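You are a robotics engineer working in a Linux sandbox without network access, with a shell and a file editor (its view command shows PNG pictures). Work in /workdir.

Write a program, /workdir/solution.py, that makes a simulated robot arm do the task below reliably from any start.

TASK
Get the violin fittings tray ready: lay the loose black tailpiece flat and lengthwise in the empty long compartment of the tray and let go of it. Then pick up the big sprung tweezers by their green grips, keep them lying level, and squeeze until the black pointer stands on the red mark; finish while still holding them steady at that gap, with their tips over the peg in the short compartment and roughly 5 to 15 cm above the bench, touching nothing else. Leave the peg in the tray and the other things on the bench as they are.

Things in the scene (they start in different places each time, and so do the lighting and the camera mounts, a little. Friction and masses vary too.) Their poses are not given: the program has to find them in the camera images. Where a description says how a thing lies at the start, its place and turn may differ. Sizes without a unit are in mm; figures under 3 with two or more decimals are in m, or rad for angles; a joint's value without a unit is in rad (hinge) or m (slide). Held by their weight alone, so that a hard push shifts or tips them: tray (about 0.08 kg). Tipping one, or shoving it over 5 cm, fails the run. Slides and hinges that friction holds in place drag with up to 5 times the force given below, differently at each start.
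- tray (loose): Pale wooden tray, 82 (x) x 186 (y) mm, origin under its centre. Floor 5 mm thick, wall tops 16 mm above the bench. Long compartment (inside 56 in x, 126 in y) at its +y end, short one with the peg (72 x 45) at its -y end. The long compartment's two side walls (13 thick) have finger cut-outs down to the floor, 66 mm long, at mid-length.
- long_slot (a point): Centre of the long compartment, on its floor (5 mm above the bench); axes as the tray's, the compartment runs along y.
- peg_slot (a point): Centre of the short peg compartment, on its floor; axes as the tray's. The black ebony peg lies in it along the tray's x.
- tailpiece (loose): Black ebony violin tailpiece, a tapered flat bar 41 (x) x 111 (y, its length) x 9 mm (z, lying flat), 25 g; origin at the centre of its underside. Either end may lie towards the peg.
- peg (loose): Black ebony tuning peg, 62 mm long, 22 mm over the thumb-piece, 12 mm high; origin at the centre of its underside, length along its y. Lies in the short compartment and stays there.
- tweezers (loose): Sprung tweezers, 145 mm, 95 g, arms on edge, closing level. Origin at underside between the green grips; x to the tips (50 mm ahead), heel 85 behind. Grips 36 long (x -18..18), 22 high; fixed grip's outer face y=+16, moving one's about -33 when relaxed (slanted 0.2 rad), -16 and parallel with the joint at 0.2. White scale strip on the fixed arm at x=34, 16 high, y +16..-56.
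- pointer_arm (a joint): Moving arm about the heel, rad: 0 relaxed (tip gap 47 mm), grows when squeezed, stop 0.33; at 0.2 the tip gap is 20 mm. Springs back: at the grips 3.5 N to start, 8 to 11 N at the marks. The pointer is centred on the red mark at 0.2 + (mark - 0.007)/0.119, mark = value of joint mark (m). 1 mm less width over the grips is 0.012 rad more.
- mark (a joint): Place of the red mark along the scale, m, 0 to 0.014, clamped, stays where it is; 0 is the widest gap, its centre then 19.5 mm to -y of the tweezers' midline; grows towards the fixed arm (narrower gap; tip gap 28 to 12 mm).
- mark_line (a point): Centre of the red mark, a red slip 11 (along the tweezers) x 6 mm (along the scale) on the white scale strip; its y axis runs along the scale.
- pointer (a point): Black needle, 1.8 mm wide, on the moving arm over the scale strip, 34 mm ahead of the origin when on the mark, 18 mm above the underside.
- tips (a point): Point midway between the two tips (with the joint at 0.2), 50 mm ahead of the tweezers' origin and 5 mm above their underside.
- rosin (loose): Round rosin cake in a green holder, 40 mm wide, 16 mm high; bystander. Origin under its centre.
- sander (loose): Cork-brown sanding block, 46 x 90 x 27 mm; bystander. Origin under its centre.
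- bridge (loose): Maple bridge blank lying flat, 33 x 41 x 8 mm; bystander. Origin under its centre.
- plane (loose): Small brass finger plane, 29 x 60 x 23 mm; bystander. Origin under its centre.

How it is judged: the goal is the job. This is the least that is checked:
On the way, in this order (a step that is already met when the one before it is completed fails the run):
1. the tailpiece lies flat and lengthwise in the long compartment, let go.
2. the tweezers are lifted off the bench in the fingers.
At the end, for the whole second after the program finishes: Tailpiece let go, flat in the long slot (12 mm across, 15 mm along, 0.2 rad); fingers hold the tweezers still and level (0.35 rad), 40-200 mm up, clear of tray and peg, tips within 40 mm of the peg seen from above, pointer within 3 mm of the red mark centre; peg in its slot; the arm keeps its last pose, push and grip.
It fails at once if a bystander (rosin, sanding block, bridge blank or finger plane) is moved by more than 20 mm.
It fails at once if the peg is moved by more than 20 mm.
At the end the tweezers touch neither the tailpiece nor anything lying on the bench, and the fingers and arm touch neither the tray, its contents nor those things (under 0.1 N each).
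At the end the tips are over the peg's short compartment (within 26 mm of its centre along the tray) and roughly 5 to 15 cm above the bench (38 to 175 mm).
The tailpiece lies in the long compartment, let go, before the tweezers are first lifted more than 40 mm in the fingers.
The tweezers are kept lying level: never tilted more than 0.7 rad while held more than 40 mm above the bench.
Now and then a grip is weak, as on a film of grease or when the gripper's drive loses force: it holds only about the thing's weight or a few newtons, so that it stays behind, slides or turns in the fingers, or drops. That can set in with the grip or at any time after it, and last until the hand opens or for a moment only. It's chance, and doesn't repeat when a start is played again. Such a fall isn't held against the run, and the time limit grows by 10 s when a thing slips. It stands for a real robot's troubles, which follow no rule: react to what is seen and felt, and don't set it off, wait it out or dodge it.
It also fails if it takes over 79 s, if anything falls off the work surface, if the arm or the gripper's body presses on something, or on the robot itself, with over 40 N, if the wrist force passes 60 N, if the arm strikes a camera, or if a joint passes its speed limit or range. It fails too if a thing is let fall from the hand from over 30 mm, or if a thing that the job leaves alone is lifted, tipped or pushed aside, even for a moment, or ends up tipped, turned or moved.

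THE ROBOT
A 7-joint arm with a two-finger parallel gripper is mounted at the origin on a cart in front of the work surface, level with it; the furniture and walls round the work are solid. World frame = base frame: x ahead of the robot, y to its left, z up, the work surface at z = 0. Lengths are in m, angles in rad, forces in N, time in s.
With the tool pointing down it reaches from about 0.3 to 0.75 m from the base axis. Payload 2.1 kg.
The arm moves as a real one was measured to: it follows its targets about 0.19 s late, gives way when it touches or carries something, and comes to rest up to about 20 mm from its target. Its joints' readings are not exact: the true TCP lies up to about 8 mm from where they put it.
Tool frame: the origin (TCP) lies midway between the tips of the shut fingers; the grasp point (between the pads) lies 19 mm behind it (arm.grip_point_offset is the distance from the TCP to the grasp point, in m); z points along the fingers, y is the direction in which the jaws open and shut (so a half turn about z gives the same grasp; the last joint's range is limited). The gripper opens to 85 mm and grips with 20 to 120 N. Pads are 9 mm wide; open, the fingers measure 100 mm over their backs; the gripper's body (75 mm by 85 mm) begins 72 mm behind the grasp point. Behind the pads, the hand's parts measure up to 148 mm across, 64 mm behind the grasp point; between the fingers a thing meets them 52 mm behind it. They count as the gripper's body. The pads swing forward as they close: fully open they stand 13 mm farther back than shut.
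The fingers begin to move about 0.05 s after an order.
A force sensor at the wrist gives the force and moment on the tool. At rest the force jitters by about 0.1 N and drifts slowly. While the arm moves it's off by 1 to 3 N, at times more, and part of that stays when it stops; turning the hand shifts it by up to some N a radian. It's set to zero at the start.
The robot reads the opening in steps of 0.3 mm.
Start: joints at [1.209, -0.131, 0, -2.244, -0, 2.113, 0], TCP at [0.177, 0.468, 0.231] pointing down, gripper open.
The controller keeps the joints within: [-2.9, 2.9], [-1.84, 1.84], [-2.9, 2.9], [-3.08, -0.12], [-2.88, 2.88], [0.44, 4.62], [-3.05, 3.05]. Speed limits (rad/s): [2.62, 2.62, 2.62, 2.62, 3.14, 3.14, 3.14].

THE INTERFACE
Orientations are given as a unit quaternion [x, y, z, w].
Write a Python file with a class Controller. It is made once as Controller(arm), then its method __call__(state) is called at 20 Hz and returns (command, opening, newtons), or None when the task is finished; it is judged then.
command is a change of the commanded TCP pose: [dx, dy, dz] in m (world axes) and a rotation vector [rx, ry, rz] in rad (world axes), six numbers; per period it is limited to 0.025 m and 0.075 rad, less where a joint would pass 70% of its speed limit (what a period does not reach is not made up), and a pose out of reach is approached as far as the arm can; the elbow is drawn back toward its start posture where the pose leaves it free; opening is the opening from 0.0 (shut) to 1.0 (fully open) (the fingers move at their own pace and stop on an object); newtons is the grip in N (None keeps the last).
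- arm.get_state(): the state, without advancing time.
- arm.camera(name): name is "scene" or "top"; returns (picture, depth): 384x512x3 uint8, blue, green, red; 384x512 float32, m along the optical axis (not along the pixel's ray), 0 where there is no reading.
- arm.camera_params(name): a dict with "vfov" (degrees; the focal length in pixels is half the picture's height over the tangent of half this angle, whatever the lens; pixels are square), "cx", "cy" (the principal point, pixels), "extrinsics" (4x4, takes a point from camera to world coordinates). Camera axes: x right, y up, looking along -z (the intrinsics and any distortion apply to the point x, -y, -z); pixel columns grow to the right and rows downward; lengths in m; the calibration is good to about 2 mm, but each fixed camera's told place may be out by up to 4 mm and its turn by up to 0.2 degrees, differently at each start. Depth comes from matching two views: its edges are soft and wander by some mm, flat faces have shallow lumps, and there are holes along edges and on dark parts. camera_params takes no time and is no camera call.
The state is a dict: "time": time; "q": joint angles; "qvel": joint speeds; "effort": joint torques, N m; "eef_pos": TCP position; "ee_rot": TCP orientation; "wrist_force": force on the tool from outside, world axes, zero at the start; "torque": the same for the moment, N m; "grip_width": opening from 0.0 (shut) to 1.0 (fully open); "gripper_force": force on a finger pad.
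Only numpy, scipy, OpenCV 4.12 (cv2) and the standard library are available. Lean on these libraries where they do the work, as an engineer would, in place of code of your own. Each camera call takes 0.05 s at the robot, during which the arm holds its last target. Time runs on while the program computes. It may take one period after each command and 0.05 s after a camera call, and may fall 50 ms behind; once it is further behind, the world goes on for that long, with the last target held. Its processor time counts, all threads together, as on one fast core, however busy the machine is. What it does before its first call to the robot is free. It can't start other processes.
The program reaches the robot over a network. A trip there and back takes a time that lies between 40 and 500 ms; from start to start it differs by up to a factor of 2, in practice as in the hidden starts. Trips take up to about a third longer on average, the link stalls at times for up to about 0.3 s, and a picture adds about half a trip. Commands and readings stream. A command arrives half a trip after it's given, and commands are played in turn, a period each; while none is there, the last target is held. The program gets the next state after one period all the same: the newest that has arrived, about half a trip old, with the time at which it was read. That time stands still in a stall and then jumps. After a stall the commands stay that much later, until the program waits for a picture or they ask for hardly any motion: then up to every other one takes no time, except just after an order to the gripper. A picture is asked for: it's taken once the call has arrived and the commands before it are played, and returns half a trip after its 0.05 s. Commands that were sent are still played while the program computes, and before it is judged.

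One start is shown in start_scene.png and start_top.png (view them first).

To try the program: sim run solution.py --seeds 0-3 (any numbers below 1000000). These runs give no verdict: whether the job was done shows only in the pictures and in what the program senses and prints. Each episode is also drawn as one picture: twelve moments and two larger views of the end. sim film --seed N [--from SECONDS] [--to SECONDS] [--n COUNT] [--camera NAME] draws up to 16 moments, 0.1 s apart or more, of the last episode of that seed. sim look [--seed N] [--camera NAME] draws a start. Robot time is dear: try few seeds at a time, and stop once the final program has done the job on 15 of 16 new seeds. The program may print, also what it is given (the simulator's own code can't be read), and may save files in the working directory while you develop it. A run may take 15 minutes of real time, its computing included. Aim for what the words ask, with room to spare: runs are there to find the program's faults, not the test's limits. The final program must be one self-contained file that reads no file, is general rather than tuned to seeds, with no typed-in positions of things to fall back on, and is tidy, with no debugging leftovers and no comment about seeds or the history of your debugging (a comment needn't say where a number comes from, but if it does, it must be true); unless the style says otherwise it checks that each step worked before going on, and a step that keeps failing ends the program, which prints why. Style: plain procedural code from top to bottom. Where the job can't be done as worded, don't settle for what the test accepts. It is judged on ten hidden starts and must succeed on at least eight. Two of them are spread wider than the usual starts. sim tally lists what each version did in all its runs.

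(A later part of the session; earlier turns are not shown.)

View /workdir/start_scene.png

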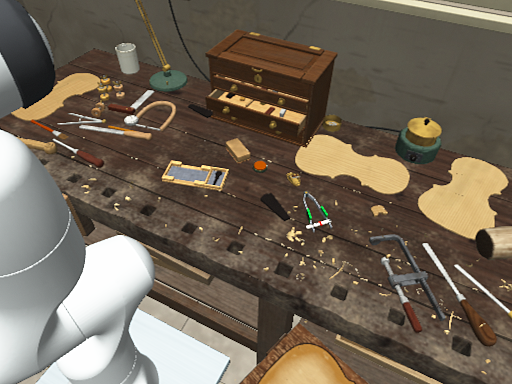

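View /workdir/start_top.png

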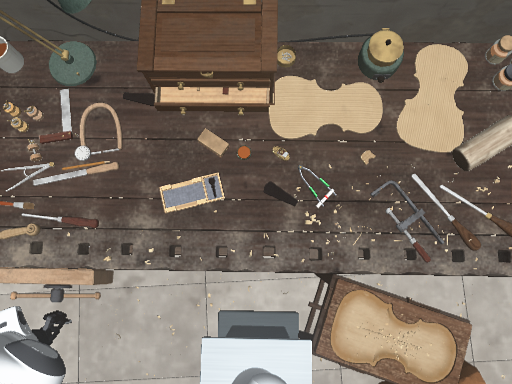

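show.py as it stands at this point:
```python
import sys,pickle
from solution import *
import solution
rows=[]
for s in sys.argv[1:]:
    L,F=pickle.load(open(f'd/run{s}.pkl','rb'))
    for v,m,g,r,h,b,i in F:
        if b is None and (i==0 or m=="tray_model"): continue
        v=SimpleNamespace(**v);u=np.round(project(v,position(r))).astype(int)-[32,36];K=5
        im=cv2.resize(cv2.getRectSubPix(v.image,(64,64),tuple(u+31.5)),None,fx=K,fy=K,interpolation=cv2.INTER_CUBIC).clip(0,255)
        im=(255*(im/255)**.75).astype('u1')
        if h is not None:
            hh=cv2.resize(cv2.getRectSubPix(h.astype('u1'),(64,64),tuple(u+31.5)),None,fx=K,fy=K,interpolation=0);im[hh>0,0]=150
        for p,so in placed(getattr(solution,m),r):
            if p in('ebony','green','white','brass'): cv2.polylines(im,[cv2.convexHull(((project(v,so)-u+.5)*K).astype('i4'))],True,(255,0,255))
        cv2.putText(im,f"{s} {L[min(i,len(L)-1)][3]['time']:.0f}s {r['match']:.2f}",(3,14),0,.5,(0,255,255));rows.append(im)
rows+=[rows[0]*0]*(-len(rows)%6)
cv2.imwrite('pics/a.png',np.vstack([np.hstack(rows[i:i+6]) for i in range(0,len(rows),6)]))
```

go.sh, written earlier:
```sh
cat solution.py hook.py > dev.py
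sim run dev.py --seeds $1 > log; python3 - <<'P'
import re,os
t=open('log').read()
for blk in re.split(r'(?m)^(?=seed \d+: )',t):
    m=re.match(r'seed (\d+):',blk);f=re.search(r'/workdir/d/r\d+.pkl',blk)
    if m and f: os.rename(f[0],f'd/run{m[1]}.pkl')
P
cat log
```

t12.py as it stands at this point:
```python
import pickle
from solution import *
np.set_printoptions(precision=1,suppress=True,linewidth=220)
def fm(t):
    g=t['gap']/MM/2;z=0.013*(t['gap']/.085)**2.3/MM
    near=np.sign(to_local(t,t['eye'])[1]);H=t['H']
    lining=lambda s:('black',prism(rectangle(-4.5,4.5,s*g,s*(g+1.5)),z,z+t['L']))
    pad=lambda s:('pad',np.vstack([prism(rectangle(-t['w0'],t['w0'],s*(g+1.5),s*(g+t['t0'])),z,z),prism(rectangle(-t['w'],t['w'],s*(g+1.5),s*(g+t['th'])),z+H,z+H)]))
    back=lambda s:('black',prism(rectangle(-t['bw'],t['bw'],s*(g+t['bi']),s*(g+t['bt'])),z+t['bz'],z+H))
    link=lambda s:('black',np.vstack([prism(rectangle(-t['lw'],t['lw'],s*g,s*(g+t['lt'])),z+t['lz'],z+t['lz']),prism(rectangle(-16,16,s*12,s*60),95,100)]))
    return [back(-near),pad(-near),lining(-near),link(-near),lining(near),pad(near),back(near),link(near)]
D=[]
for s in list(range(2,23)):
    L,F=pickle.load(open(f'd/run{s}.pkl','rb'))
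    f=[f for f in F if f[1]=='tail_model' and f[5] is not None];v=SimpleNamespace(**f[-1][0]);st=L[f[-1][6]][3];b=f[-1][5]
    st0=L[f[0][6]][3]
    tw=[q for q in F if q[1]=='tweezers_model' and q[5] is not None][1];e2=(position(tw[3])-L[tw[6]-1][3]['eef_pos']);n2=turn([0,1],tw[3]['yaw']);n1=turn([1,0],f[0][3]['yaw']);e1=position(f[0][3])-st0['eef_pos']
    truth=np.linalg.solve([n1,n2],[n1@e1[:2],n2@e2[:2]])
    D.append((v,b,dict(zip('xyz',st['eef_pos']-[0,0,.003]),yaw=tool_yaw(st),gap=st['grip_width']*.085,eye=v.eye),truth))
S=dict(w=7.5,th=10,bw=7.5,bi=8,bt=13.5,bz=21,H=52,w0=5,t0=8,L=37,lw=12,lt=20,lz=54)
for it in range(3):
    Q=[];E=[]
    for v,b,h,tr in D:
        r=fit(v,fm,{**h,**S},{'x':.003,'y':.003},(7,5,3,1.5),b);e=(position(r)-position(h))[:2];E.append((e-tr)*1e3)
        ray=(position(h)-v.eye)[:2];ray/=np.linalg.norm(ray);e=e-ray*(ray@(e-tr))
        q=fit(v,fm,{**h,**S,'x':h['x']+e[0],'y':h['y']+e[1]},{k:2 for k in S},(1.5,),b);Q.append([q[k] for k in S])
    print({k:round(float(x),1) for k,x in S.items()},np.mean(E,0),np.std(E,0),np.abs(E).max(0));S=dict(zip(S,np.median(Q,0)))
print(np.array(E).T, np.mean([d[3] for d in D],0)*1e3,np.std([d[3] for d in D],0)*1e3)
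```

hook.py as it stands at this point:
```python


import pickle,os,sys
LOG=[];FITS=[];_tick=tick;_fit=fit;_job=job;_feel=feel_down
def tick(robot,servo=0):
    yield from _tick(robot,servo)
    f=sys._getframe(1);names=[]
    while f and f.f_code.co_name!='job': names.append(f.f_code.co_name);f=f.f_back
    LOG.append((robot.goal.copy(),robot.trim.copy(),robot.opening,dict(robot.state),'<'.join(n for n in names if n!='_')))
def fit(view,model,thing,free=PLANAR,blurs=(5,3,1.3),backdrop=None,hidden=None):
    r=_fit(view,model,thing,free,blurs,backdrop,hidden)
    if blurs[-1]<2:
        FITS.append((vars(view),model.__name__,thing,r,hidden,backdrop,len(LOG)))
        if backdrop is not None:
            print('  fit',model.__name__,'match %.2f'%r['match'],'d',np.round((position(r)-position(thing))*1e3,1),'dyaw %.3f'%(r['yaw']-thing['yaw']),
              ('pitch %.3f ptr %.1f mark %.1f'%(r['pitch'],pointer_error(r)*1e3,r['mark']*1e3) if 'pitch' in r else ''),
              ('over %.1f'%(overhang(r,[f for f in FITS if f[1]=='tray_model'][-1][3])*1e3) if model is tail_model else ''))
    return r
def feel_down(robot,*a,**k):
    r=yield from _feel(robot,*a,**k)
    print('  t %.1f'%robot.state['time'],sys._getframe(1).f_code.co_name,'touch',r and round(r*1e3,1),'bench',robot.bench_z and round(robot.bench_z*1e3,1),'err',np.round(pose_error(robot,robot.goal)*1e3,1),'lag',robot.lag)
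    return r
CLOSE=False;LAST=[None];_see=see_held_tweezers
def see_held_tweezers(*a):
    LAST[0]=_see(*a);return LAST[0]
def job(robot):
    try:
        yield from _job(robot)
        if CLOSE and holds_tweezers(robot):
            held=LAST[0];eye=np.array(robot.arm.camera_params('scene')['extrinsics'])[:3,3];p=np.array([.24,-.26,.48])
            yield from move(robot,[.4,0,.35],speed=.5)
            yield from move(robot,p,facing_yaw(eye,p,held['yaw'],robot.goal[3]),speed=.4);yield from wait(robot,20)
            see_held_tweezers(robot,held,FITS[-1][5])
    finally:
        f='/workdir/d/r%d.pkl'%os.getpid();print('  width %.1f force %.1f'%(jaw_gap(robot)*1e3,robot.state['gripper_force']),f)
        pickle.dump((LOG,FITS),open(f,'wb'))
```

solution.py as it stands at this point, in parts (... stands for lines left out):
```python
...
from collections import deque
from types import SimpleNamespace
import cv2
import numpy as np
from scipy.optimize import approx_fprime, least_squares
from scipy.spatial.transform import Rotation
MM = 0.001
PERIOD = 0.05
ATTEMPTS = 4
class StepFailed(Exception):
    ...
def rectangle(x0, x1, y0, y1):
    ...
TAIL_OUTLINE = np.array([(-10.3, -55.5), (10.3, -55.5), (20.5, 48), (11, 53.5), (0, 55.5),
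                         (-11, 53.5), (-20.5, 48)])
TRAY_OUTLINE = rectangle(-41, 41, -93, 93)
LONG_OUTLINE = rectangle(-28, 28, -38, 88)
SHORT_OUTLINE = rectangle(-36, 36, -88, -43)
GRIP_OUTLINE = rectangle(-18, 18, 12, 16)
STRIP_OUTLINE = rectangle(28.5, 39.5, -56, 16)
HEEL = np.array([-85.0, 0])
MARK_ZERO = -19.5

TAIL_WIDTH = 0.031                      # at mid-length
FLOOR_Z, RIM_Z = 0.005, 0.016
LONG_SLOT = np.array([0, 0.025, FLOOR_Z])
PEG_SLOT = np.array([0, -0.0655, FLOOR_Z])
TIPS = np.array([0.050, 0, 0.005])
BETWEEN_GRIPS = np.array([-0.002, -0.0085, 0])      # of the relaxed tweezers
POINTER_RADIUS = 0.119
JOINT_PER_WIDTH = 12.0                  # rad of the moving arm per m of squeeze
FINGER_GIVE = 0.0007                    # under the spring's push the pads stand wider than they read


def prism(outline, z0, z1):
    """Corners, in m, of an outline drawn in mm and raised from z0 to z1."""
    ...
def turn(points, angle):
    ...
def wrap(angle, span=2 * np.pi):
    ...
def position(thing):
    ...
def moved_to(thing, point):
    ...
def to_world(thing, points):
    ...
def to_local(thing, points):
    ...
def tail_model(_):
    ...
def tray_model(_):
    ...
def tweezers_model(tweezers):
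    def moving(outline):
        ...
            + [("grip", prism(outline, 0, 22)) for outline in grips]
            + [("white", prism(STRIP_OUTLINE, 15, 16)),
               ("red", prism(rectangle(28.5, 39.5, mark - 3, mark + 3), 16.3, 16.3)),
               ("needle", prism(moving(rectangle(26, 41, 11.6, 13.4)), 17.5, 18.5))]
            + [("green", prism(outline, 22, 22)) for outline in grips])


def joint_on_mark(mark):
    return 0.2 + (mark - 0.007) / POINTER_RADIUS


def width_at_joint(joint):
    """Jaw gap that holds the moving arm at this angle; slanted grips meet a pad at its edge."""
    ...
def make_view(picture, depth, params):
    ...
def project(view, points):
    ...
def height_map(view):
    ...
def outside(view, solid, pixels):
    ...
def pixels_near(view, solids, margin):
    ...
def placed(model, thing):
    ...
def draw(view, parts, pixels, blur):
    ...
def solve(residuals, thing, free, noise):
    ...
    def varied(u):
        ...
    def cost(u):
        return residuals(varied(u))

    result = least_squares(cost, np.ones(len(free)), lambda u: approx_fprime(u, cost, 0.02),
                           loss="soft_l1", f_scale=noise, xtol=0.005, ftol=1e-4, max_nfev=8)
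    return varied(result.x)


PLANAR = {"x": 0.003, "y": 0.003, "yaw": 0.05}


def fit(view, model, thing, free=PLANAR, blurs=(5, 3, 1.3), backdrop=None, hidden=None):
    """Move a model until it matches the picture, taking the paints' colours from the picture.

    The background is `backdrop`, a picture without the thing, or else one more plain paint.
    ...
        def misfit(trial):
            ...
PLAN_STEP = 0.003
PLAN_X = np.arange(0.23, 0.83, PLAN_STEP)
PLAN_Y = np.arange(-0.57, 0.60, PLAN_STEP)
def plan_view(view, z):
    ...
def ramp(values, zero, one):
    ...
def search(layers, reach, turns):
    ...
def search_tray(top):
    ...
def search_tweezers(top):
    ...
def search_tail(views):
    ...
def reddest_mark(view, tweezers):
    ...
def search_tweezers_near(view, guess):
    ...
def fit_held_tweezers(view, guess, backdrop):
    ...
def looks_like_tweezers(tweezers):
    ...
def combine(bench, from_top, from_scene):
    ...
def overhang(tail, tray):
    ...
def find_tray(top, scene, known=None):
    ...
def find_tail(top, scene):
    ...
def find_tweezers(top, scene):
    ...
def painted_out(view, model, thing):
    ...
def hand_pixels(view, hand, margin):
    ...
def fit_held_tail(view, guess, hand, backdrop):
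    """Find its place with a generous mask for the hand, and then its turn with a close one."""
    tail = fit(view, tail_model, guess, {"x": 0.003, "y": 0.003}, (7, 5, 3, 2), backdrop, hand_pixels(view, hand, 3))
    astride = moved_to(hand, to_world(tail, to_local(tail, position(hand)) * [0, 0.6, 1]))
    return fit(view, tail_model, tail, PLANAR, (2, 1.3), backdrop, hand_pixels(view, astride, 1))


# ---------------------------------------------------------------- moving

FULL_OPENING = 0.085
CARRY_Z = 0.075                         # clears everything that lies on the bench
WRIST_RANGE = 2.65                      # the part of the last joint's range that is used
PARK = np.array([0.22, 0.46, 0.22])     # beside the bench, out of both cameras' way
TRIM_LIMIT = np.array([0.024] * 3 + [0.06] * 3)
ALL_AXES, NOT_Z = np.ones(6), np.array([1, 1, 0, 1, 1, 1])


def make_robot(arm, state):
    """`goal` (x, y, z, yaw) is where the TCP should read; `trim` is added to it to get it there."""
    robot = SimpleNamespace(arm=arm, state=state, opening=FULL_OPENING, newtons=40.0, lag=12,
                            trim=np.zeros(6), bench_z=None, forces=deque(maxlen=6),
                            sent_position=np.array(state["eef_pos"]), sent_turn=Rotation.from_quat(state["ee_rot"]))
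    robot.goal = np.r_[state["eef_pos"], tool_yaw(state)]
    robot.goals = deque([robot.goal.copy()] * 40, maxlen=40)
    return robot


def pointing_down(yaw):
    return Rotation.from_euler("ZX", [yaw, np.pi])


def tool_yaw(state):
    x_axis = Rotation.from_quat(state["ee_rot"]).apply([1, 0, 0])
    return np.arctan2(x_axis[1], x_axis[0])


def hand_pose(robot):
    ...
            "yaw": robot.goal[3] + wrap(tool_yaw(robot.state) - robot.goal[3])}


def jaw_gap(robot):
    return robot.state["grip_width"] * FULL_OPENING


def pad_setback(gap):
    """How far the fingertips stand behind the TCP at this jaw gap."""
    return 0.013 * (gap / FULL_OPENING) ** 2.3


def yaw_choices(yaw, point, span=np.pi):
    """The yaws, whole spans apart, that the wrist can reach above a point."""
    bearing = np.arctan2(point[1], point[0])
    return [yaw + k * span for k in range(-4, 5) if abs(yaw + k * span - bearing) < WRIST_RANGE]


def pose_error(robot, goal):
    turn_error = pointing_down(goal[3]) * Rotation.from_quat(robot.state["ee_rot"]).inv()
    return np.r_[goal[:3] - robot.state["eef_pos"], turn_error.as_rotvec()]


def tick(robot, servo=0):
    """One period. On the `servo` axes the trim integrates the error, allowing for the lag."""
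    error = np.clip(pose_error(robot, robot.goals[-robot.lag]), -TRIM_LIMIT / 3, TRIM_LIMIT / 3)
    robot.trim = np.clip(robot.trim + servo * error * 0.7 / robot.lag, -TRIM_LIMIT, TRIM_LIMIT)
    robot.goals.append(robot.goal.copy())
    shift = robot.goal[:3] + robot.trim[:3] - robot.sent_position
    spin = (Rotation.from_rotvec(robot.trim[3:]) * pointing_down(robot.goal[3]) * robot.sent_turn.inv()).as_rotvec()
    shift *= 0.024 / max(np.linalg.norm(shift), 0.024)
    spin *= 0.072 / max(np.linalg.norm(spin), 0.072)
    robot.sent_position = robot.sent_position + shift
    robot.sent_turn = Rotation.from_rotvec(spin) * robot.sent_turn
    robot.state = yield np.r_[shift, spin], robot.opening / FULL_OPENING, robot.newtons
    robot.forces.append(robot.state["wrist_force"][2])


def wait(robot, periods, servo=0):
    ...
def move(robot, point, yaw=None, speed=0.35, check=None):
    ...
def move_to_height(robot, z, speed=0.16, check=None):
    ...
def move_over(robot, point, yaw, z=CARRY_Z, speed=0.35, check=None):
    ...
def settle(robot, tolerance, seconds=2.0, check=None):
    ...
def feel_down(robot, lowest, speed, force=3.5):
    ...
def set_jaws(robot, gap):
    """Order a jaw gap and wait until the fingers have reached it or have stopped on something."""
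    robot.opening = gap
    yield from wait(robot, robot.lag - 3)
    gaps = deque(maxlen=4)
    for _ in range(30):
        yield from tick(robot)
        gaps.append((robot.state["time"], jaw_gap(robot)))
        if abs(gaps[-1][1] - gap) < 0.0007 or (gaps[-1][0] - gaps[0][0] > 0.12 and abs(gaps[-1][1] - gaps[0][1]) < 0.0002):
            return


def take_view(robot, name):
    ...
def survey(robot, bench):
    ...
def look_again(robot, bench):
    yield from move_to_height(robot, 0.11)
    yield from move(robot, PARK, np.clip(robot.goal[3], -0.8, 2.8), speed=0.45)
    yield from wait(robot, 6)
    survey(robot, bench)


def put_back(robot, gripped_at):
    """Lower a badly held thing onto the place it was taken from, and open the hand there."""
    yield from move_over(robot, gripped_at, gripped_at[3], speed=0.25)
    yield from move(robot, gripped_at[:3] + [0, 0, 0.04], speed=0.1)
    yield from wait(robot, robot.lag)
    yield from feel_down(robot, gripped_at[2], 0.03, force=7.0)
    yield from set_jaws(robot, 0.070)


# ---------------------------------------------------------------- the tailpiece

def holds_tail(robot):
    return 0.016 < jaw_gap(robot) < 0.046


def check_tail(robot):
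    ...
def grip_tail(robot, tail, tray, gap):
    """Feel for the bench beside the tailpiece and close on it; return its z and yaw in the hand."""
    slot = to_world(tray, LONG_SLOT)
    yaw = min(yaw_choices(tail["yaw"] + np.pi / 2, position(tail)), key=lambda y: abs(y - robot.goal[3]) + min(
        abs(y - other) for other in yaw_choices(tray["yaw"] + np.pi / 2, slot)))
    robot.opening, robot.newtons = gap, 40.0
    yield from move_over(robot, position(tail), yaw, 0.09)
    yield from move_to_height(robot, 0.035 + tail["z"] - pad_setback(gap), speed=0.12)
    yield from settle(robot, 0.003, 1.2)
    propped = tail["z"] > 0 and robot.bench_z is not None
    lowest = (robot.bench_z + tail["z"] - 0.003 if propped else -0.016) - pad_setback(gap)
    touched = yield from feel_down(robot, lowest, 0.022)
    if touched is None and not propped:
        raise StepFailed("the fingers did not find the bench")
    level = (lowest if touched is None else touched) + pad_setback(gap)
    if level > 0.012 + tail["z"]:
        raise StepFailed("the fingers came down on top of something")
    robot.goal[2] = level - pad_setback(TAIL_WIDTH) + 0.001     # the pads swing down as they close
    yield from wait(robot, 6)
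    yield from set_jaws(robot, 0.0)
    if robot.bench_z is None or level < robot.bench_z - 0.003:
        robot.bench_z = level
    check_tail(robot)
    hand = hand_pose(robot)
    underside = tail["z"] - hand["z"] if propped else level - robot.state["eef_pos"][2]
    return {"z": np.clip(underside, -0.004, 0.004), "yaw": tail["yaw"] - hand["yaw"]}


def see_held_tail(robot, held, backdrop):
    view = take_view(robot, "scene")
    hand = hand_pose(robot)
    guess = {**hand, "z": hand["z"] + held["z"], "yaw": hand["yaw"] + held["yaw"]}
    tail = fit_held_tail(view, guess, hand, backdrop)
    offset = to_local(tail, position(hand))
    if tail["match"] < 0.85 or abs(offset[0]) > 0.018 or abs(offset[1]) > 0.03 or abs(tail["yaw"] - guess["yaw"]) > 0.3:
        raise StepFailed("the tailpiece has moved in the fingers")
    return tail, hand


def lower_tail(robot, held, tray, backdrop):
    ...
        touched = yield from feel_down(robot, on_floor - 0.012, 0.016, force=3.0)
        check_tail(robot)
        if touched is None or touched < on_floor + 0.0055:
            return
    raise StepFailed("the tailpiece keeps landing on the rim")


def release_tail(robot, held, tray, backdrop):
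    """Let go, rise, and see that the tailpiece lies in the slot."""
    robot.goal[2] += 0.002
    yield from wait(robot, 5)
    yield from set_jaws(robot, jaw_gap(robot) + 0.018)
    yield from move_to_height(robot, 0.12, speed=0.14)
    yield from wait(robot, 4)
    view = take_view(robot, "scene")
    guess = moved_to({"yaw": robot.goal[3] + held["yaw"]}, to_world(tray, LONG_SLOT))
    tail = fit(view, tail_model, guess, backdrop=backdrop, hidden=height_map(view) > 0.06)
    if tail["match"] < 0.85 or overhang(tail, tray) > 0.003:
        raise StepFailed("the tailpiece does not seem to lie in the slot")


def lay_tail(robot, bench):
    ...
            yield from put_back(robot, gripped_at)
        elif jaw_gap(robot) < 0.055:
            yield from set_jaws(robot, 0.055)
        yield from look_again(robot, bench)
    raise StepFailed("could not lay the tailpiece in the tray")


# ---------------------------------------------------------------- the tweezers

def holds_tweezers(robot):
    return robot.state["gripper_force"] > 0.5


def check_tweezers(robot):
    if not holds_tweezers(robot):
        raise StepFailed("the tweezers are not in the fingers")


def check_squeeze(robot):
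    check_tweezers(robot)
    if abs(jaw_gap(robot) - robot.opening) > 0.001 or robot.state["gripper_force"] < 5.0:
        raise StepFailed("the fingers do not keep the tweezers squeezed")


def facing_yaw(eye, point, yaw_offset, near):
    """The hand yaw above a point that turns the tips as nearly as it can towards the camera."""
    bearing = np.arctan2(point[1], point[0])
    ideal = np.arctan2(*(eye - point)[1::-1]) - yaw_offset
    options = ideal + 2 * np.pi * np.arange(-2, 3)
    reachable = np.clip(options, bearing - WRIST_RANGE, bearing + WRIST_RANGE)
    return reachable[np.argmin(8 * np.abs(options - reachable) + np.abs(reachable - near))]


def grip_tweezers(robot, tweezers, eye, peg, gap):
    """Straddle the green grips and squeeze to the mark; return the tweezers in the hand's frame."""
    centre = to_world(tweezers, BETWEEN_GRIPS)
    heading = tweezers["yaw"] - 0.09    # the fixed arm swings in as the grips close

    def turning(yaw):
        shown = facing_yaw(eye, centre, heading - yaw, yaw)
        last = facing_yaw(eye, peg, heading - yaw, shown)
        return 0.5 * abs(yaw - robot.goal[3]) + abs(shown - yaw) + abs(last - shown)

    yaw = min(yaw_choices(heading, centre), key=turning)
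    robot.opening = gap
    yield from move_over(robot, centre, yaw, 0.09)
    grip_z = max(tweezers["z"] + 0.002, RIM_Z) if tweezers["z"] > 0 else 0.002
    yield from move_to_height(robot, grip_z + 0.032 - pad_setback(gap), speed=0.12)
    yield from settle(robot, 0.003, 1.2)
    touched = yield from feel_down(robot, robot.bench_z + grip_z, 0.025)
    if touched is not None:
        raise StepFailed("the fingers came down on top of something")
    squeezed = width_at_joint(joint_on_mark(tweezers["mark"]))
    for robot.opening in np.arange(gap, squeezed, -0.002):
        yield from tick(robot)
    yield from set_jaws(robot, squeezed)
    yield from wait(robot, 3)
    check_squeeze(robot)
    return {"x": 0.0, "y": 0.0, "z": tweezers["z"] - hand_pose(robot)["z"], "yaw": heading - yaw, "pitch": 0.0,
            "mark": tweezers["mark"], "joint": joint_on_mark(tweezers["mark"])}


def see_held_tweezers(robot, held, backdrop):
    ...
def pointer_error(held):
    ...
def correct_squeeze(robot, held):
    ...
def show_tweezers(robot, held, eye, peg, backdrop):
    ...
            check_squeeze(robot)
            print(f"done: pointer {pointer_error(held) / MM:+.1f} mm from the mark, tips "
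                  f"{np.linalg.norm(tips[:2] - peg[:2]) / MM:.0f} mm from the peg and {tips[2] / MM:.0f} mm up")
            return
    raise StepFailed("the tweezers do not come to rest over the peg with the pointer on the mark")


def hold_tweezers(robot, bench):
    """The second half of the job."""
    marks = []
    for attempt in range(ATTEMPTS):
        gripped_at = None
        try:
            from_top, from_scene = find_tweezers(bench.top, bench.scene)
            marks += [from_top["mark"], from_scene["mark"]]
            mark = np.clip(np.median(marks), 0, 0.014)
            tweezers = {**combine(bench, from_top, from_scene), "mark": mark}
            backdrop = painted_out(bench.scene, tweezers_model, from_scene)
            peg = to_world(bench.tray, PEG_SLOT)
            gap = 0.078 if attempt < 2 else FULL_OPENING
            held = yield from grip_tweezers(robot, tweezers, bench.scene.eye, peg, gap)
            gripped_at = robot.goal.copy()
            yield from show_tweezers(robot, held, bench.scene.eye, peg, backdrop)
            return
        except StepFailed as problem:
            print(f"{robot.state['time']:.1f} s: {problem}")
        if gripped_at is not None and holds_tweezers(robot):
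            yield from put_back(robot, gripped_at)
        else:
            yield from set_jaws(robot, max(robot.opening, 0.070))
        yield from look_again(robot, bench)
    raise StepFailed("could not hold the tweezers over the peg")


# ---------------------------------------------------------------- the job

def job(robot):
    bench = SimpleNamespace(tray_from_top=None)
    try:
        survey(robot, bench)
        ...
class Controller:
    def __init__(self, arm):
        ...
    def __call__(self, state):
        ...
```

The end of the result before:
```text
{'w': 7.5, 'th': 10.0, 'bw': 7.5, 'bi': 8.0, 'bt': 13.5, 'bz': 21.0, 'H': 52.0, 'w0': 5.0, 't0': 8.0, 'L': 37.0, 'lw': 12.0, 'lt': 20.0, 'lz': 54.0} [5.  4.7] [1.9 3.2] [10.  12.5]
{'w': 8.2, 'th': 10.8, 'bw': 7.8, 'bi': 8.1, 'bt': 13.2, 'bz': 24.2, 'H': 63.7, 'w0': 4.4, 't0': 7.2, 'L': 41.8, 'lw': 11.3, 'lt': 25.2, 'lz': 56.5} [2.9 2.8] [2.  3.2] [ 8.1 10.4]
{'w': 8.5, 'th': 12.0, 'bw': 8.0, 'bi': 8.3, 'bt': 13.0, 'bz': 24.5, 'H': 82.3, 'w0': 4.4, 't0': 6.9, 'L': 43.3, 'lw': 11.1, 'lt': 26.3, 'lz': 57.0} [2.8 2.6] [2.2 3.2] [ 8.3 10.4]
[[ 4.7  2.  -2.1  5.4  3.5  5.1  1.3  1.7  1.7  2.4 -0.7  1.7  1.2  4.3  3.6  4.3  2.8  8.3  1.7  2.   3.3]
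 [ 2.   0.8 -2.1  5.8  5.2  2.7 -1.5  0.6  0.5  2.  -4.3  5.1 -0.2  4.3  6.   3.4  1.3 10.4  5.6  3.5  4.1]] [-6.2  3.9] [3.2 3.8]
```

```bash
cd /workdir; sed -i "s/e2=(position(tw\[3\])-/e2=(to_world(tw[3],[0,(joint_on_mark(tw[3]['mark'])-.2)*.0425,0])-/; s/'lz':54/'lz':54/" t12.py; sed -i "s/S=dict(zip(S,np.median(Q,0)))/S=dict(zip(S,np.median(Q,0)));S['H']=S['lz']/" t12.py; OMP_NUM_THREADS=1 python3 t12.py
```

```text
{'w': 7.5, 'th': 10.0, 'bw': 7.5, 'bi': 8.0, 'bt': 13.5, 'bz': 21.0, 'H': 52.0, 'w0': 5.0, 't0': 8.0, 'L': 37.0, 'lw': 12.0, 'lt': 20.0, 'lz': 54.0} [5.  4.7] [1.8 2. ] [ 9.6 11. ]
{'w': 8.7, 'th': 10.9, 'bw': 7.9, 'bi': 8.3, 'bt': 13.1, 'bz': 23.4, 'H': 56.4, 'w0': 4.4, 't0': 7.3, 'L': 42.3, 'lw': 11.5, 'lt': 25.1, 'lz': 56.4} [3. 3.] [1.9 2. ] [7.8 9. ]
{'w': 8.1, 'th': 11.2, 'bw': 7.8, 'bi': 8.1, 'bt': 13.1, 'bz': 24.2, 'H': 57.1, 'w0': 4.4, 't0': 7.0, 'L': 43.0, 'lw': 11.4, 'lt': 26.4, 'lz': 57.1} [2.7 2.7] [1.9 2. ] [7.2 8.5]
[[ 5.3  1.7 -1.   5.3  3.2  5.5  1.1  1.5  2.   2.5  0.1  1.2  1.1  3.9  3.2  3.8  3.1  7.2  1.5  1.3  3. ]
 [ 4.6  1.8  1.4  5.9  3.   5.3 -0.7  1.8  2.3  2.2 -0.1  2.3  0.8  2.5  3.1  3.8  2.5  8.5  2.3  1.2  1.5]] [-6.2  3.9] [3.3 2.9]
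```

```bash
cd /workdir; python3 - <<'E'
s=open('solution.py').read()
def rep(a,b):
    global s
    assert s.count(a)==1,a
    s=s.replace(a,b)
rep('np.array([-0.002, -0.0085, 0])','np.array([-0.003, -0.0085, 0])')
rep('''def joint_on_mark(''','''def fingers_model(hand):
    """The open fingers; hand["near"] is the side (+1 or -1) of the one nearer to the camera."""
    gap, tip = hand["gap"] / MM / 2, pad_setback(hand["gap"]) / MM

    def slab(side, half_width, inner, outer, z0, z1):
        return prism(rectangle(-half_width, half_width, side * (gap + inner), side * (gap + outer)), tip + z0, tip + z1)

    def finger(side):
        return [("black", slab(side, 4.5, 0, 1.5, 0, 43)),
                ("grey", np.vstack([slab(side, 4.4, 1.5, 7, 0, 0), slab(side, 8, 1.5, 11, 57, 57)])),
                ("black", slab(side, 8, 8, 13, 24, 57))]

    def linkage(side):
        return [("black", np.vstack([slab(side, 11.5, 0, 26, 57, 57), slab(side, 16, -10, 38, 92, 97)]))]

    near = hand["near"]
    return finger(-near)[::-1] + linkage(-near) + finger(near) + linkage(near)


def pad_setback(gap):
    """How far the fingertips stand behind the TCP at this jaw gap."""
    return 0.013 * (gap / FULL_OPENING) ** 2.3


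def joint_on_mark(''')
a=s.rindex('def pad_setback');b=s.index('def yaw_choices');s=s[:a]+s[b:]
rep('FULL_OPENING = 0.085\n','')
rep('TAIL_WIDTH = 0.031 ','FULL_OPENING = 0.085\nTAIL_WIDTH = 0.031 ')
a=s.index('def make_robot');b=s.index('def pointing_down')
s=s[:a]+'''def make_robot(arm, state):
    robot = SimpleNamespace(
        arm=arm, state=state, opening=FULL_OPENING, forces=deque(maxlen=6),
        sent_position=np.array(state["eef_pos"]), sent_turn=Rotation.from_quat(state["ee_rot"]),
        goal=np.r_[state["eef_pos"], tool_yaw(state)],  # x, y, z and yaw that the TCP should read
        trim=np.zeros(6),               # added to the goal to get the arm there
        lag=12,                         # periods from a command to the reading of its effect
        bench_z=None,                   # the TCP's z reading at the bench, once it has been felt
        misreading=np.zeros(2))         # true TCP less its reading: outwards and to the left
    robot.goals = deque([robot.goal.copy()] * 40, maxlen=40)
    return robot


'''+s[b:]
rep('robot.opening / FULL_OPENING, robot.newtons','robot.opening / FULL_OPENING, GRIP_NEWTONS')
rep('robot.opening, robot.newtons = gap, 40.0','robot.opening = gap')
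rep('CARRY_Z = 0.075 ','GRIP_NEWTONS = 40.0\nCARRY_Z = 0.075 ')
a=s.index('def yaw_choices');b=s.index('def pose_error')
s=s[:a]+'''def bearing(point):
    return np.arctan2(point[1], point[0])


def yaw_choices(yaw, point):
    """The yaws, half turns apart, that the wrist can reach above a point."""
    return [yaw + k * np.pi for k in range(-5, 6) if abs(yaw + k * np.pi - bearing(point)) < WRIST_RANGE]


def reading_at(robot, thing):
    """What the TCP's x and y read when it is truly above the thing."""
    return position(thing)[:2] - turn(robot.misreading, bearing(position(thing)))


'''+s[b:]
rep('''    bearing = np.arctan2(point[1], point[0])
    ideal = np.arctan2(*(eye - point)[1::-1]) - yaw_offset
    options = ideal + 2 * np.pi * np.arange(-2, 3)
    reachable = np.clip(options, bearing - WRIST_RANGE, bearing + WRIST_RANGE)''','''    options = bearing(eye - point) - yaw_offset + 2 * np.pi * np.arange(-2, 3)
    reachable = np.clip(options, bearing(point) - WRIST_RANGE, bearing(point) + WRIST_RANGE)''')
a=s.index('def put_back');b=s.index('# ---------------------------------------------------------------- the tailpiece')
s=s[:a]+'''def put_back(robot, held, home):
    """Lay a badly held thing on the clear place where it first lay; return how it lies there."""
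    same_way = home["yaw"] - held["yaw"]
    yaw = min(yaw_choices(same_way, position(home)),
              key=lambda y: abs(y - robot.goal[3]) + 2 * abs(wrap(y - same_way)))
    yield from move_to_height(robot, CARRY_Z - 0.01)
    yield from move_over(robot, reading_at(robot, home), yaw, CARRY_Z - 0.01, speed=0.3)
    yield from move_to_height(robot, 0.04, speed=0.1)
    yield from wait(robot, robot.lag // 2)
    yield from feel_down(robot, robot.bench_z + 0.002, 0.03, force=7.0)
    yield from set_jaws(robot, 0.070)
    return {**home, "yaw": yaw + held["yaw"]}


def approach(robot, thing, yaw, z):
    """Bring the open hand down to z above a thing and line it up there."""
    place = reading_at(robot, thing)
    if np.linalg.norm(place - robot.goal[:2]) > 0.003 or abs(yaw - robot.goal[3]) > 0.02:
        if hand_pose(robot)["z"] < 0.05:
            yield from move_to_height(robot, 0.09)
        yield from move_over(robot, place, yaw, 0.09)
    yield from move_to_height(robot, z - pad_setback(robot.opening), speed=0.12)
    yield from settle(robot, 0.003, 1.2)


'''+s[b:]
rep('''    yield from move_over(robot, position(tail), yaw, 0.09)
    yield from move_to_height(robot, 0.035 + tail["z"] - pad_setback(gap), speed=0.12)
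    yield from settle(robot, 0.003, 1.2)
    propped = tail["z"] > 0 and robot.bench_z is not None
''','''    yield from approach(robot, tail, yaw, tail["z"] + 0.035)
    propped = tail["z"] > 0 and robot.bench_z is not None
''')
rep('''    hand = hand_pose(robot)
    underside = tail["z"] - hand["z"] if propped else level - robot.state["eef_pos"][2]
    return {"z": np.clip(underside, -0.004, 0.004), "yaw": tail["yaw"] - hand["yaw"]}''','''    return {"z": level - robot.state["eef_pos"][2], "yaw": tail["yaw"] - hand_pose(robot)["yaw"]}''')
a=s.index('def release_tail');b=s.index('# ---------------------------------------------------------------- the tweezers')
s=s[:a]+'''def measure_misreading(robot, bench, view, backdrop):
    """Compare where the bare fingers are seen with where the joints put them."""
    hand = hand_pose(robot)
    hand.update(gap=jaw_gap(robot), near=np.sign(to_local(hand, view.eye)[1]))
    seen = fit(view, fingers_model, hand, PLACE, (7, 5, 3, 1.5), backdrop)
    camera_error = (position(bench.tray) - position(bench.tray_from_top)) / 2
    error = (position(seen) - camera_error - position(hand))[:2]
    if seen["match"] > 0.8 and np.linalg.norm(error) < 0.016:
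        robot.misreading = turn(error, -bearing(position(hand)))


def release_tail(robot, held, bench, backdrop):
    """Let go, rise, and see that the tailpiece lies in the slot."""
    robot.goal[2] += 0.002
    yield from wait(robot, 5)
    yield from set_jaws(robot, jaw_gap(robot) + 0.018)
    yield from move_to_height(robot, 0.12, speed=0.14)
    yield from wait(robot, 6)
    view = take_view(robot, "scene")
    measure_misreading(robot, bench, view, backdrop)
    guess = moved_to({"yaw": robot.goal[3] + held["yaw"]}, to_world(bench.tray, LONG_SLOT))
    tail = fit(view, tail_model, guess, backdrop=backdrop, hidden=height_map(view) > 0.06)
    if tail["match"] < 0.85 or overhang(tail, bench.tray) > 0.003:
        raise StepFailed("the tailpiece does not seem to lie in the slot")


def lay_tail(robot, bench):
    """The first half of the job."""
    home = None
    for attempt in range(ATTEMPTS):
        held = None
        try:
            from_top, from_scene = find_tail(bench.top, bench.scene)
            if overhang(from_top, bench.tray_from_top) < 0.0015:
                return
            tail = combine(bench, from_top, from_scene)
            if home is None:
                home = tail = {**tail, "z": 0.0}
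            if tail["z"] == 0:
                backdrop = painted_out(bench.scene, tail_model, from_scene)
            gap = 0.062 if attempt < 2 else 0.075
            held = yield from grip_tail(robot, tail, bench.tray, gap)
            if tail["z"] > 0:           # it lay aslant on something, and is held so
                tail = yield from put_back(robot, held, home)
                held = yield from grip_tail(robot, tail, bench.tray, gap)
            yield from lower_tail(robot, held, bench.tray, backdrop)
            released, held = held, None
            yield from release_tail(robot, released, bench, backdrop)
            return
        except StepFailed as problem:
            print(f"{robot.state['time']:.1f} s: {problem}")
        if held and holds_tail(robot):
            yield from put_back(robot, held, home)
        elif jaw_gap(robot) < 0.055:
            yield from set_jaws(robot, 0.055)
        yield from look_again(robot, bench)
    raise StepFailed("could not lay the tailpiece in the tray")


'''+s[b:]
a=s.index('def grip_tweezers');b=s.index('    if touched is not None:\n        raise StepFailed("the fingers came down')
s=s[:a]+'''def grip_tweezers(robot, grips, eye, peg, gap):
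    """Straddle the green grips and squeeze to the mark; return the tweezers in the hand's frame."""
    def turning(yaw):
        shown = facing_yaw(eye, position(grips), grips["yaw"] - yaw, yaw)
        last = facing_yaw(eye, peg, grips["yaw"] - yaw, shown)
        return 0.5 * abs(yaw - robot.goal[3]) + abs(shown - yaw) + abs(last - shown)

    yaw = min(yaw_choices(grips["yaw"], position(grips)), key=turning)
    grip_z = max(grips["z"] + 0.002, RIM_Z) if grips["z"] > 0 else 0.002
    robot.opening = gap
    yield from approach(robot, grips, yaw, grip_z + 0.036)
    touched = yield from feel_down(robot, robot.bench_z + grip_z, 0.025)
'''+s[b:]
rep('joint_on_mark(tweezers["mark"]))\n    for','joint_on_mark(grips["mark"]))\n    for')
rep('''    for robot.opening in np.arange(gap, squeezed, -0.002):
        yield from tick(robot)''','''    for opening in np.arange(gap, squeezed, -0.002):
        robot.opening = opening
        yield from tick(robot)''')
rep('''    check_squeeze(robot)
    return {"x": 0.0, "y": 0.0, "z": tweezers["z"] - hand_pose(robot)["z"], "yaw": heading - yaw, "pitch": 0.0,
            "mark": tweezers["mark"], "joint": joint_on_mark(tweezers["mark"])}''','''    check_squeeze(robot)
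    return {"x": 0.0, "y": 0.0, "z": grips["z"] - hand_pose(robot)["z"], "yaw": grips["yaw"] - yaw, "pitch": 0.0,
            "mark": grips["mark"], "joint": joint_on_mark(grips["mark"])}''')
a=s.index('def hold_tweezers');b=s.index('        else:\n            yield from set_jaws(robot, max(')
s=s[:a]+'''def hold_tweezers(robot, bench):
    """The second half of the job."""
    home, marks = None, []
    for attempt in range(ATTEMPTS):
        held = None
        try:
            from_top, from_scene = find_tweezers(bench.top, bench.scene)
            marks += [from_top["mark"], from_scene["mark"]]
            tweezers = combine(bench, from_top, from_scene)
            grips = moved_to({"yaw": tweezers["yaw"] - CLOSING_SWING, "mark": np.clip(np.median(marks), 0, 0.014)},
                             to_world(tweezers, BETWEEN_GRIPS))
            if home is None:
                home = grips = {**grips, "z": 0.0}
            if grips["z"] == 0:
                backdrop = painted_out(bench.scene, tweezers_model, from_scene)
            eye, peg = bench.scene.eye, to_world(bench.tray, PEG_SLOT)
            gap = 0.078 if attempt < 2 else FULL_OPENING
            held = yield from grip_tweezers(robot, grips, eye, peg, gap)
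            if grips["z"] > 0:          # they lay aslant on something, and are held so
                grips = yield from put_back(robot, held, home)
                held = yield from grip_tweezers(robot, grips, eye, peg, gap)
            yield from show_tweezers(robot, held, eye, peg, backdrop)
            return
        except StepFailed as problem:
            print(f"{robot.state['time']:.1f} s: {problem}")
        if held and holds_tweezers(robot) and hand_pose(robot)["z"] > 0.012:
            yield from put_back(robot, held, home)
'''+s[b:]
rep('POINTER_RADIUS = 0.119','CLOSING_SWING = 0.09                    # the fixed arm turns in by this as the grips close\nPOINTER_RADIUS = 0.119')
rep('PLANAR = {"x": 0.003, "y": 0.003, "yaw": 0.05}','PLACE = {"x": 0.003, "y": 0.003}\nPLANAR = {**PLACE, "yaw": 0.05}')
rep('guess, {"x": 0.003, "y": 0.003}, (7','guess, PLACE, (7')
open('solution.py','w').write(s)
h=open('hook0.py').read()
h=h.replace("print('  width","print('  misreading',np.round(robot.misreading*1e3,1),'width").replace("width %.1f force %.1f'%","width %.1f force %.1f'%")
open('hook0.py','w').write(h)
E
(cat hook0.py; echo "MODE='tail_rim'"; cat inj.py) > hook.py; bash go.sh 24;  (cat hook0.py; echo "MODE='twee_rim'"; cat inj.py) > hook.py; bash go.sh 26; cp hook0.py hook.py; bash go.sh 27-28; python3 show.py 24 26 27
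```

View /workdir/pics/a.png

```text
seed 24: stopped at 79.00 s: out of time (79.0 s, 1.43 s of it while the program computed)
  peaks (forces smoothed over 0.04 s; joint_speed as a share of its limit): {'wrist_N': 13.61, 'joint_speed': 0.3}
  printed:
      t 9.3 grip_tail touch -3.4 bench None err [-0.3  0.5  0.   2.4  0.2  2.3] lag 12
    17.1 s: the tailpiece is not in the fingers
      t 27.5 grip_tail touch None bench 2.9 err [-0.3 -0.5 -2.  -1.1 -0.9 -1. ] lag 12
      t 34.4 put_back touch None bench 2.9 err [-0.4  0.3 -1.6  0.6  0.  -0.6] lag 12
      t 39.6 grip_tail touch -3.3 bench 2.9 err [ 6.6 -1.1  0.   1.  -5.2  0.7] lag 12
      fit tail_model match 0.98 d [-1.9 -1.1  0. ] dyaw 0.092  over 3.9
      t 49.0 lower_tail touch 18.5 bench 2.9 err [-0.1  0.3  0.  -0.5  0.3 -9. ] lag 12
      fit tail_model match 0.99 d [-2.2 -0.5  0. ] dyaw 0.087  over -5.9
      t 55.0 lower_tail touch 18.3 bench 2.9 err [  4.9   3.4   0.    9.2 -10.9   7. ] lag 12
      fit tail_model match 0.99 d [-2.2 -0.5  0. ] dyaw 0.069  over -6.4
      t 60.7 lower_tail touch 19.5 bench 2.9 err [  6.    4.3   0.   13.  -18.1  -0.4] lag 12
    60.7 s: the tailpiece keeps landing on the rim
      t 66.5 put_back touch None bench 2.9 err [-0.3  0.5 -1.5  0.8 -0.5 -1.2] lag 12
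      misreading [0. 0.] width 75.1 force 0.0 /workdir/d/r2415.pkl
seed 24 drawn, picture: /workdir/pics/film_63_24.png
1 run
seed 26: ran (78.89 s, 1.98 s of it while the program computed)
  peaks (forces smoothed over 0.04 s; joint_speed as a share of its limit): {'wrist_N': 8.51, 'joint_speed': 0.55}
  printed:
      t 8.7 grip_tail touch -3.3 bench None err [-0.3  0.5  0.   1.7  0.3 -3.1] lag 11
      fit tail_model match 0.98 d [0.3 0.  0. ] dyaw -0.044  over 2.0
      t 17.5 lower_tail touch 8.3 bench 3.0 err [ 0.3  0.5  0.   0.9 -1.6  3.2] lag 11
      fit fingers_model match 0.90 d [-9.3  8.1  0. ] dyaw 0.000  
      fit tail_model match 0.99 d [2.1 0.2 0. ] dyaw -0.013  over -6.9
      t 28.2 grip_tweezers touch None bench 3.0 err [ 0.5 -0.2 -2.4  0.  -0.4 -0.1] lag 11
    38.5 s: the tweezers are not in the fingers
      t 49.1 grip_tweezers touch None bench 3.0 err [ 0.2  0.4 -1.8  0.7  0.2 -2.3] lag 11
      t 58.7 put_back touch 9.4 bench 3.0 err [-2.5  1.9  0.   2.3  2.7  1.4] lag 11
      t 63.9 grip_tweezers touch None bench 3.0 err [ 5.2 -1.2 -2.2  0.3 -3.  -0.2] lag 11
      fit tweezers_model match 0.88 d [ 1.5 -0.1  0. ] dyaw -0.010 pitch 0.034 ptr -0.1 mark 12.1 
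      fit tweezers_model match 0.90 d [-0.8 -0.7  0. ] dyaw -0.006 pitch 0.016 ptr -0.5 mark 12.1 
    done: pointer -0.5 mm from the mark, tips 4 mm from the peg and 90 mm up
      misreading [-4.2 11.1] width 28.1 force 10.7 /workdir/d/r2444.pkl
seed 26 drawn, picture: /workdir/pics/film_64_26.png
1 run
seed 27: ran (40.7 s, 1.26 s of it while the program computed)
  peaks (forces smoothed over 0.04 s; joint_speed as a share of its limit): {'wrist_N': 13.52, 'joint_speed': 0.24}
  printed:
      t 9.2 grip_tail touch -3.3 bench None err [-0.4  0.4  0.   2.1  1.4  1.6] lag 13
      fit tail_model match 0.99 d [ 0.2 -0.2  0. ] dyaw -0.012  over -1.3
      t 18.2 lower_tail touch 7.5 bench 3.0 err [ 0.3 -0.1  0.  -1.  -0.5  0.7] lag 13
      fit fingers_model match 0.92 d [-5.1  6.5  0. ] dyaw 0.000  
      fit tail_model match 0.99 d [ 1.7 -0.6  0. ] dyaw -0.004  over -6.2
      t 29.0 grip_tweezers touch None bench 3.0 err [-0.3  0.3 -2.8  0.1 -0.5  0.2] lag 13
      fit tweezers_model match 0.85 d [-1.  -0.2  0. ] dyaw 0.002 pitch -0.036 ptr -0.1 mark 3.9 
      fit tweezers_model match 0.88 d [1.7 0.8 0. ] dyaw -0.002 pitch -0.008 ptr -0.6 mark 3.9 
    done: pointer -0.6 mm from the mark, tips 1 mm from the peg and 91 mm up
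      misreading [-2.   6.8] width 33.8 force 8.4 /workdir/d/r2471.pkl
seed 28: ran (41.38 s, 1.29 s of it while the program computed)
  peaks (forces smoothed over 0.04 s; joint_speed as a share of its limit): {'wrist_N': 12.92, 'joint_speed': 0.39}
  printed:
      t 9.2 grip_tail touch -3.1 bench None err [0.2 0.2 0.  1.6 1.2 1.9] lag 12
      fit tail_model match 1.00 d [-0.6  0.5  0. ] dyaw 0.030  over 6.6
      t 18.3 lower_tail touch 7.0 bench 3.2 err [-0.1  0.7  0.   3.4  1.5 -2.3] lag 12
      fit fingers_model match 0.92 d [-5.3 10.7  0. ] dyaw 0.000  
      fit tail_model match 0.97 d [ 1.9 -1.2  0. ] dyaw 0.016  over -4.6
      t 29.1 grip_tweezers touch None bench 3.2 err [-0.4  0.2 -2.1  0.  -0.3 -0.2] lag 12
      fit tweezers_model match 0.84 d [0.2 0.1 0. ] dyaw 0.011 pitch -0.012 ptr 0.5 mark 7.5 
      fit tweezers_model match 0.86 d [1.1 0.7 0. ] dyaw -0.000 pitch 0.007 ptr 0.3 mark 7.5 
    done: pointer +0.3 mm from the mark, tips 6 mm from the peg and 90 mm up
      misreading [ 2.3 11.5] width 31.1 force 8.6 /workdir/d/r2472.pkl
seed 27 drawn, picture: /workdir/pics/film_66_27.png
seed 28 drawn, picture: /workdir/pics/film_66_28.png
2 run
```

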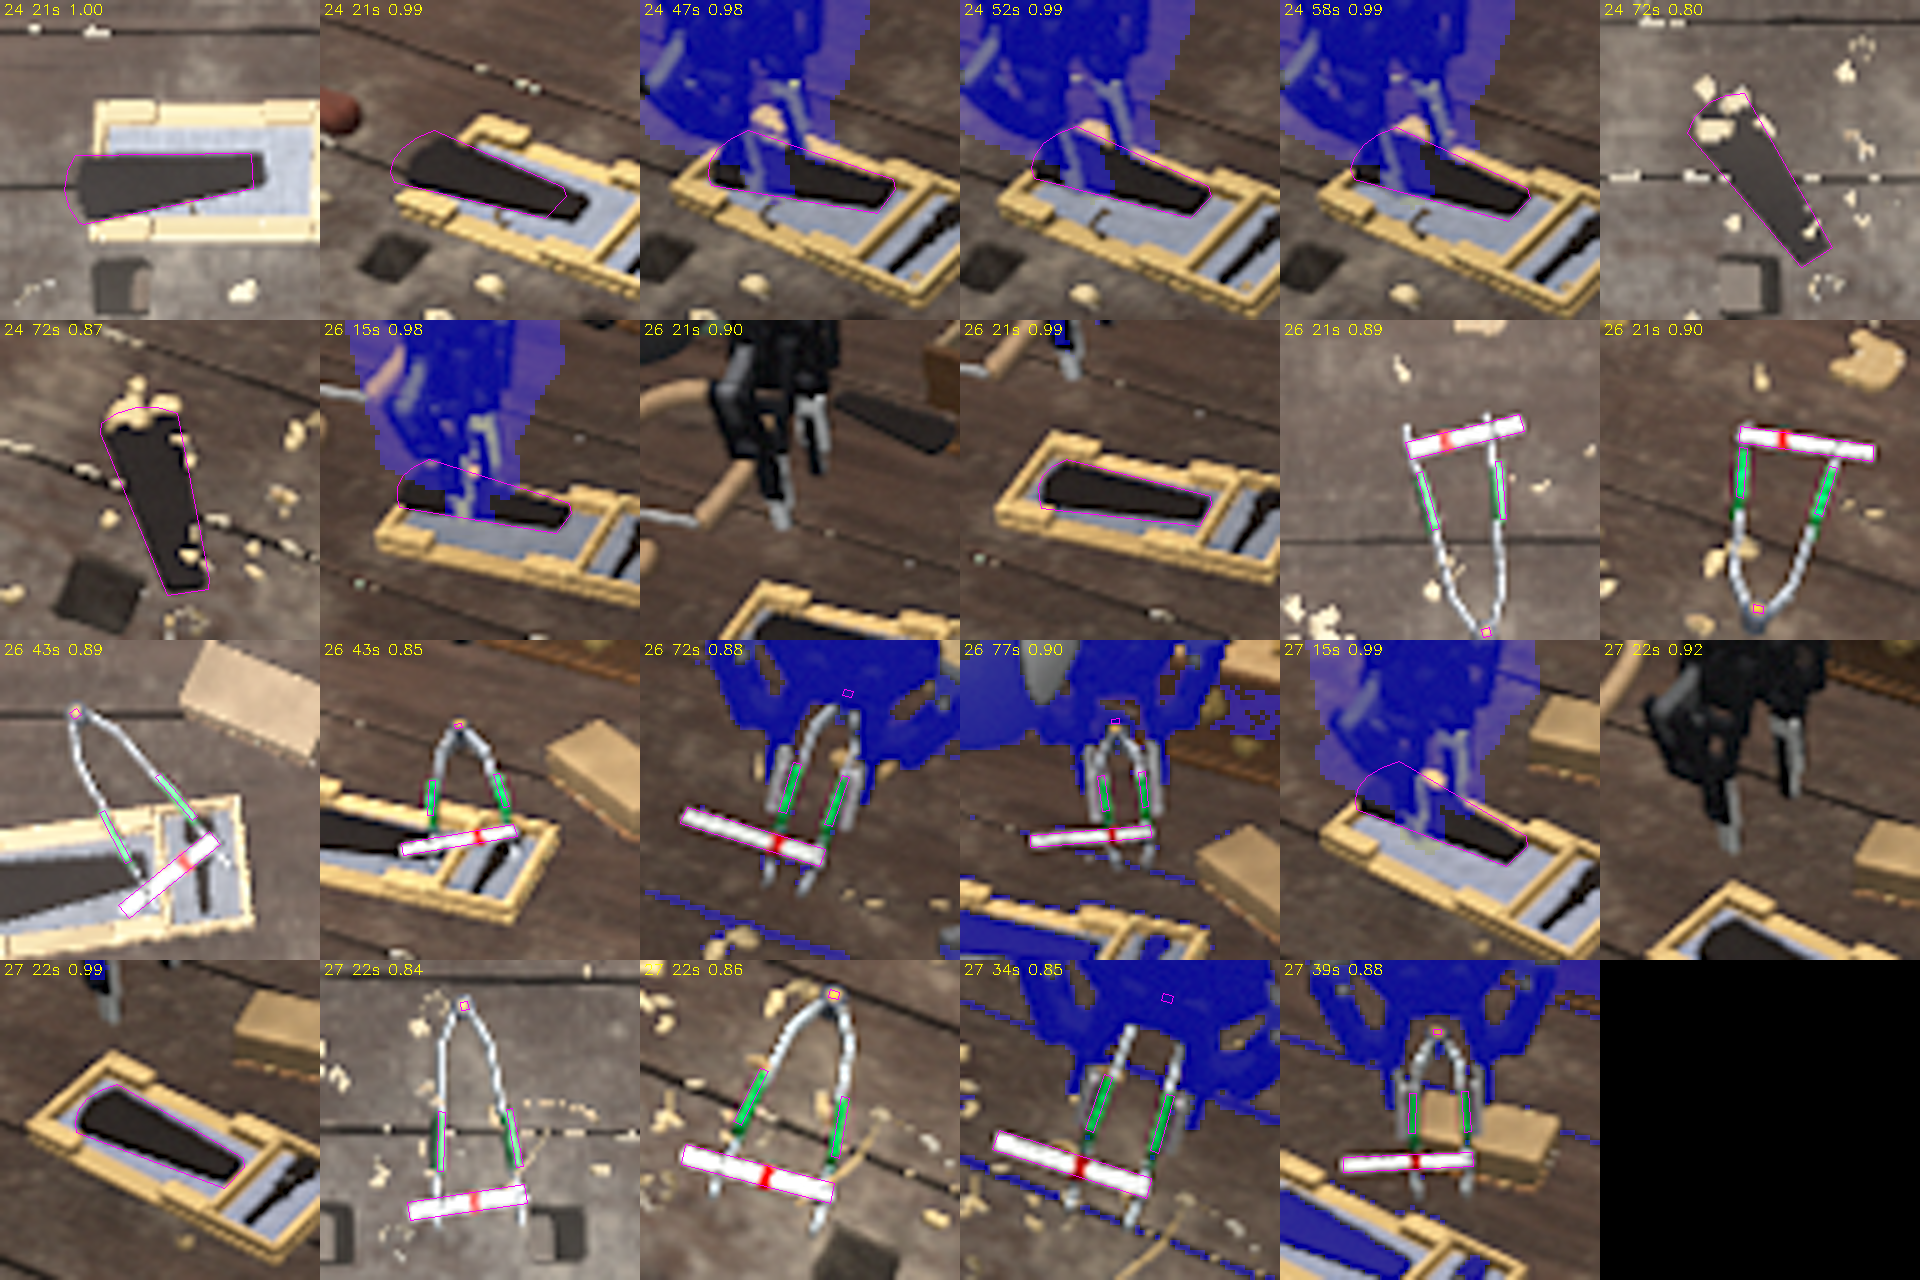

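```bash
cd /workdir; python3 - <<'E'
import pickle
from solution import *
L,F=pickle.load(open(f'd/run24.pkl','rb'))
for f in F:
    r=f[3];print(f[6],f[1],['%.4f'%r[k] for k in('x','y','z','yaw')])
    if f[5] is not None:
        v=SimpleNamespace(**f[0]);t=F[5][3]
        hid=f[4]|pixels_near(v,[s for _,s in placed(tail_model,r)],2)
        q=fit(v,tray_model,t,hidden=hid);print('   tray now',['%.4f'%q[k] for k in('x','y','z','yaw')],'hand',to_local(r,L[f[6]][3]['eef_pos']).round(4))
for s in(26,27,28):
    L,F=pickle.load(open(f'd/run{s}.pkl','rb'))
    f=[f for f in F if f[1]=='tweezers_model' and f[5] is not None][0];print(s,to_local(f[3],L[f[6]-1][3]['eef_pos']).round(4))
E
```

```text
0 tray_model ['0.4681', '0.3218', '0.0000', '0.0049']
0 tray_model ['0.4703', '0.3186', '0.0000', '0.0046']
0 tail_model ['0.4736', '-0.1753', '0.0000', '-1.1320']
0 tail_model ['0.4766', '-0.1779', '0.0000', '-1.1190']
368 tray_model ['0.4681', '0.3223', '0.0000', '0.0056']
368 tray_model ['0.4702', '0.3191', '0.0000', '0.0057']
368 tail_model ['0.4628', '0.3779', '0.0000', '0.1105']
368 tail_model ['0.4731', '0.3893', '0.0000', '0.0185']
867 tail_model ['0.4666', '0.3334', '0.0291', '0.0977']
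   tray now ['0.4742', '0.3190', '0.0000', '-0.0618'] hand [0.0046 0.0106 0.0052]
957 tail_model ['0.4713', '0.3441', '0.0292', '-0.0028']
   tray now ['0.4728', '0.3191', '0.0000', '-0.0364'] hand [0.0048 0.0115 0.0054]
1066 tail_model ['0.4703', '0.3439', '0.0287', '-0.0132']
   tray now ['0.4738', '0.3205', '0.0000', '-0.0651'] hand [0.0048 0.0119 0.0054]
1335 tray_model ['0.4719', '0.3238', '0.0000', '-0.0647']
1335 tray_model ['0.4740', '0.3206', '0.0000', '-0.0664']
1335 tail_model ['0.4591', '-0.1751', '0.0000', '-0.9725']
1335 tail_model ['0.4621', '-0.1775', '0.0000', '-0.9785']
26 [-0.0066  0.0123  0.0074]
27 [-0.002   0.0072  0.0078]
28 [0.0009 0.0126 0.0085]
```

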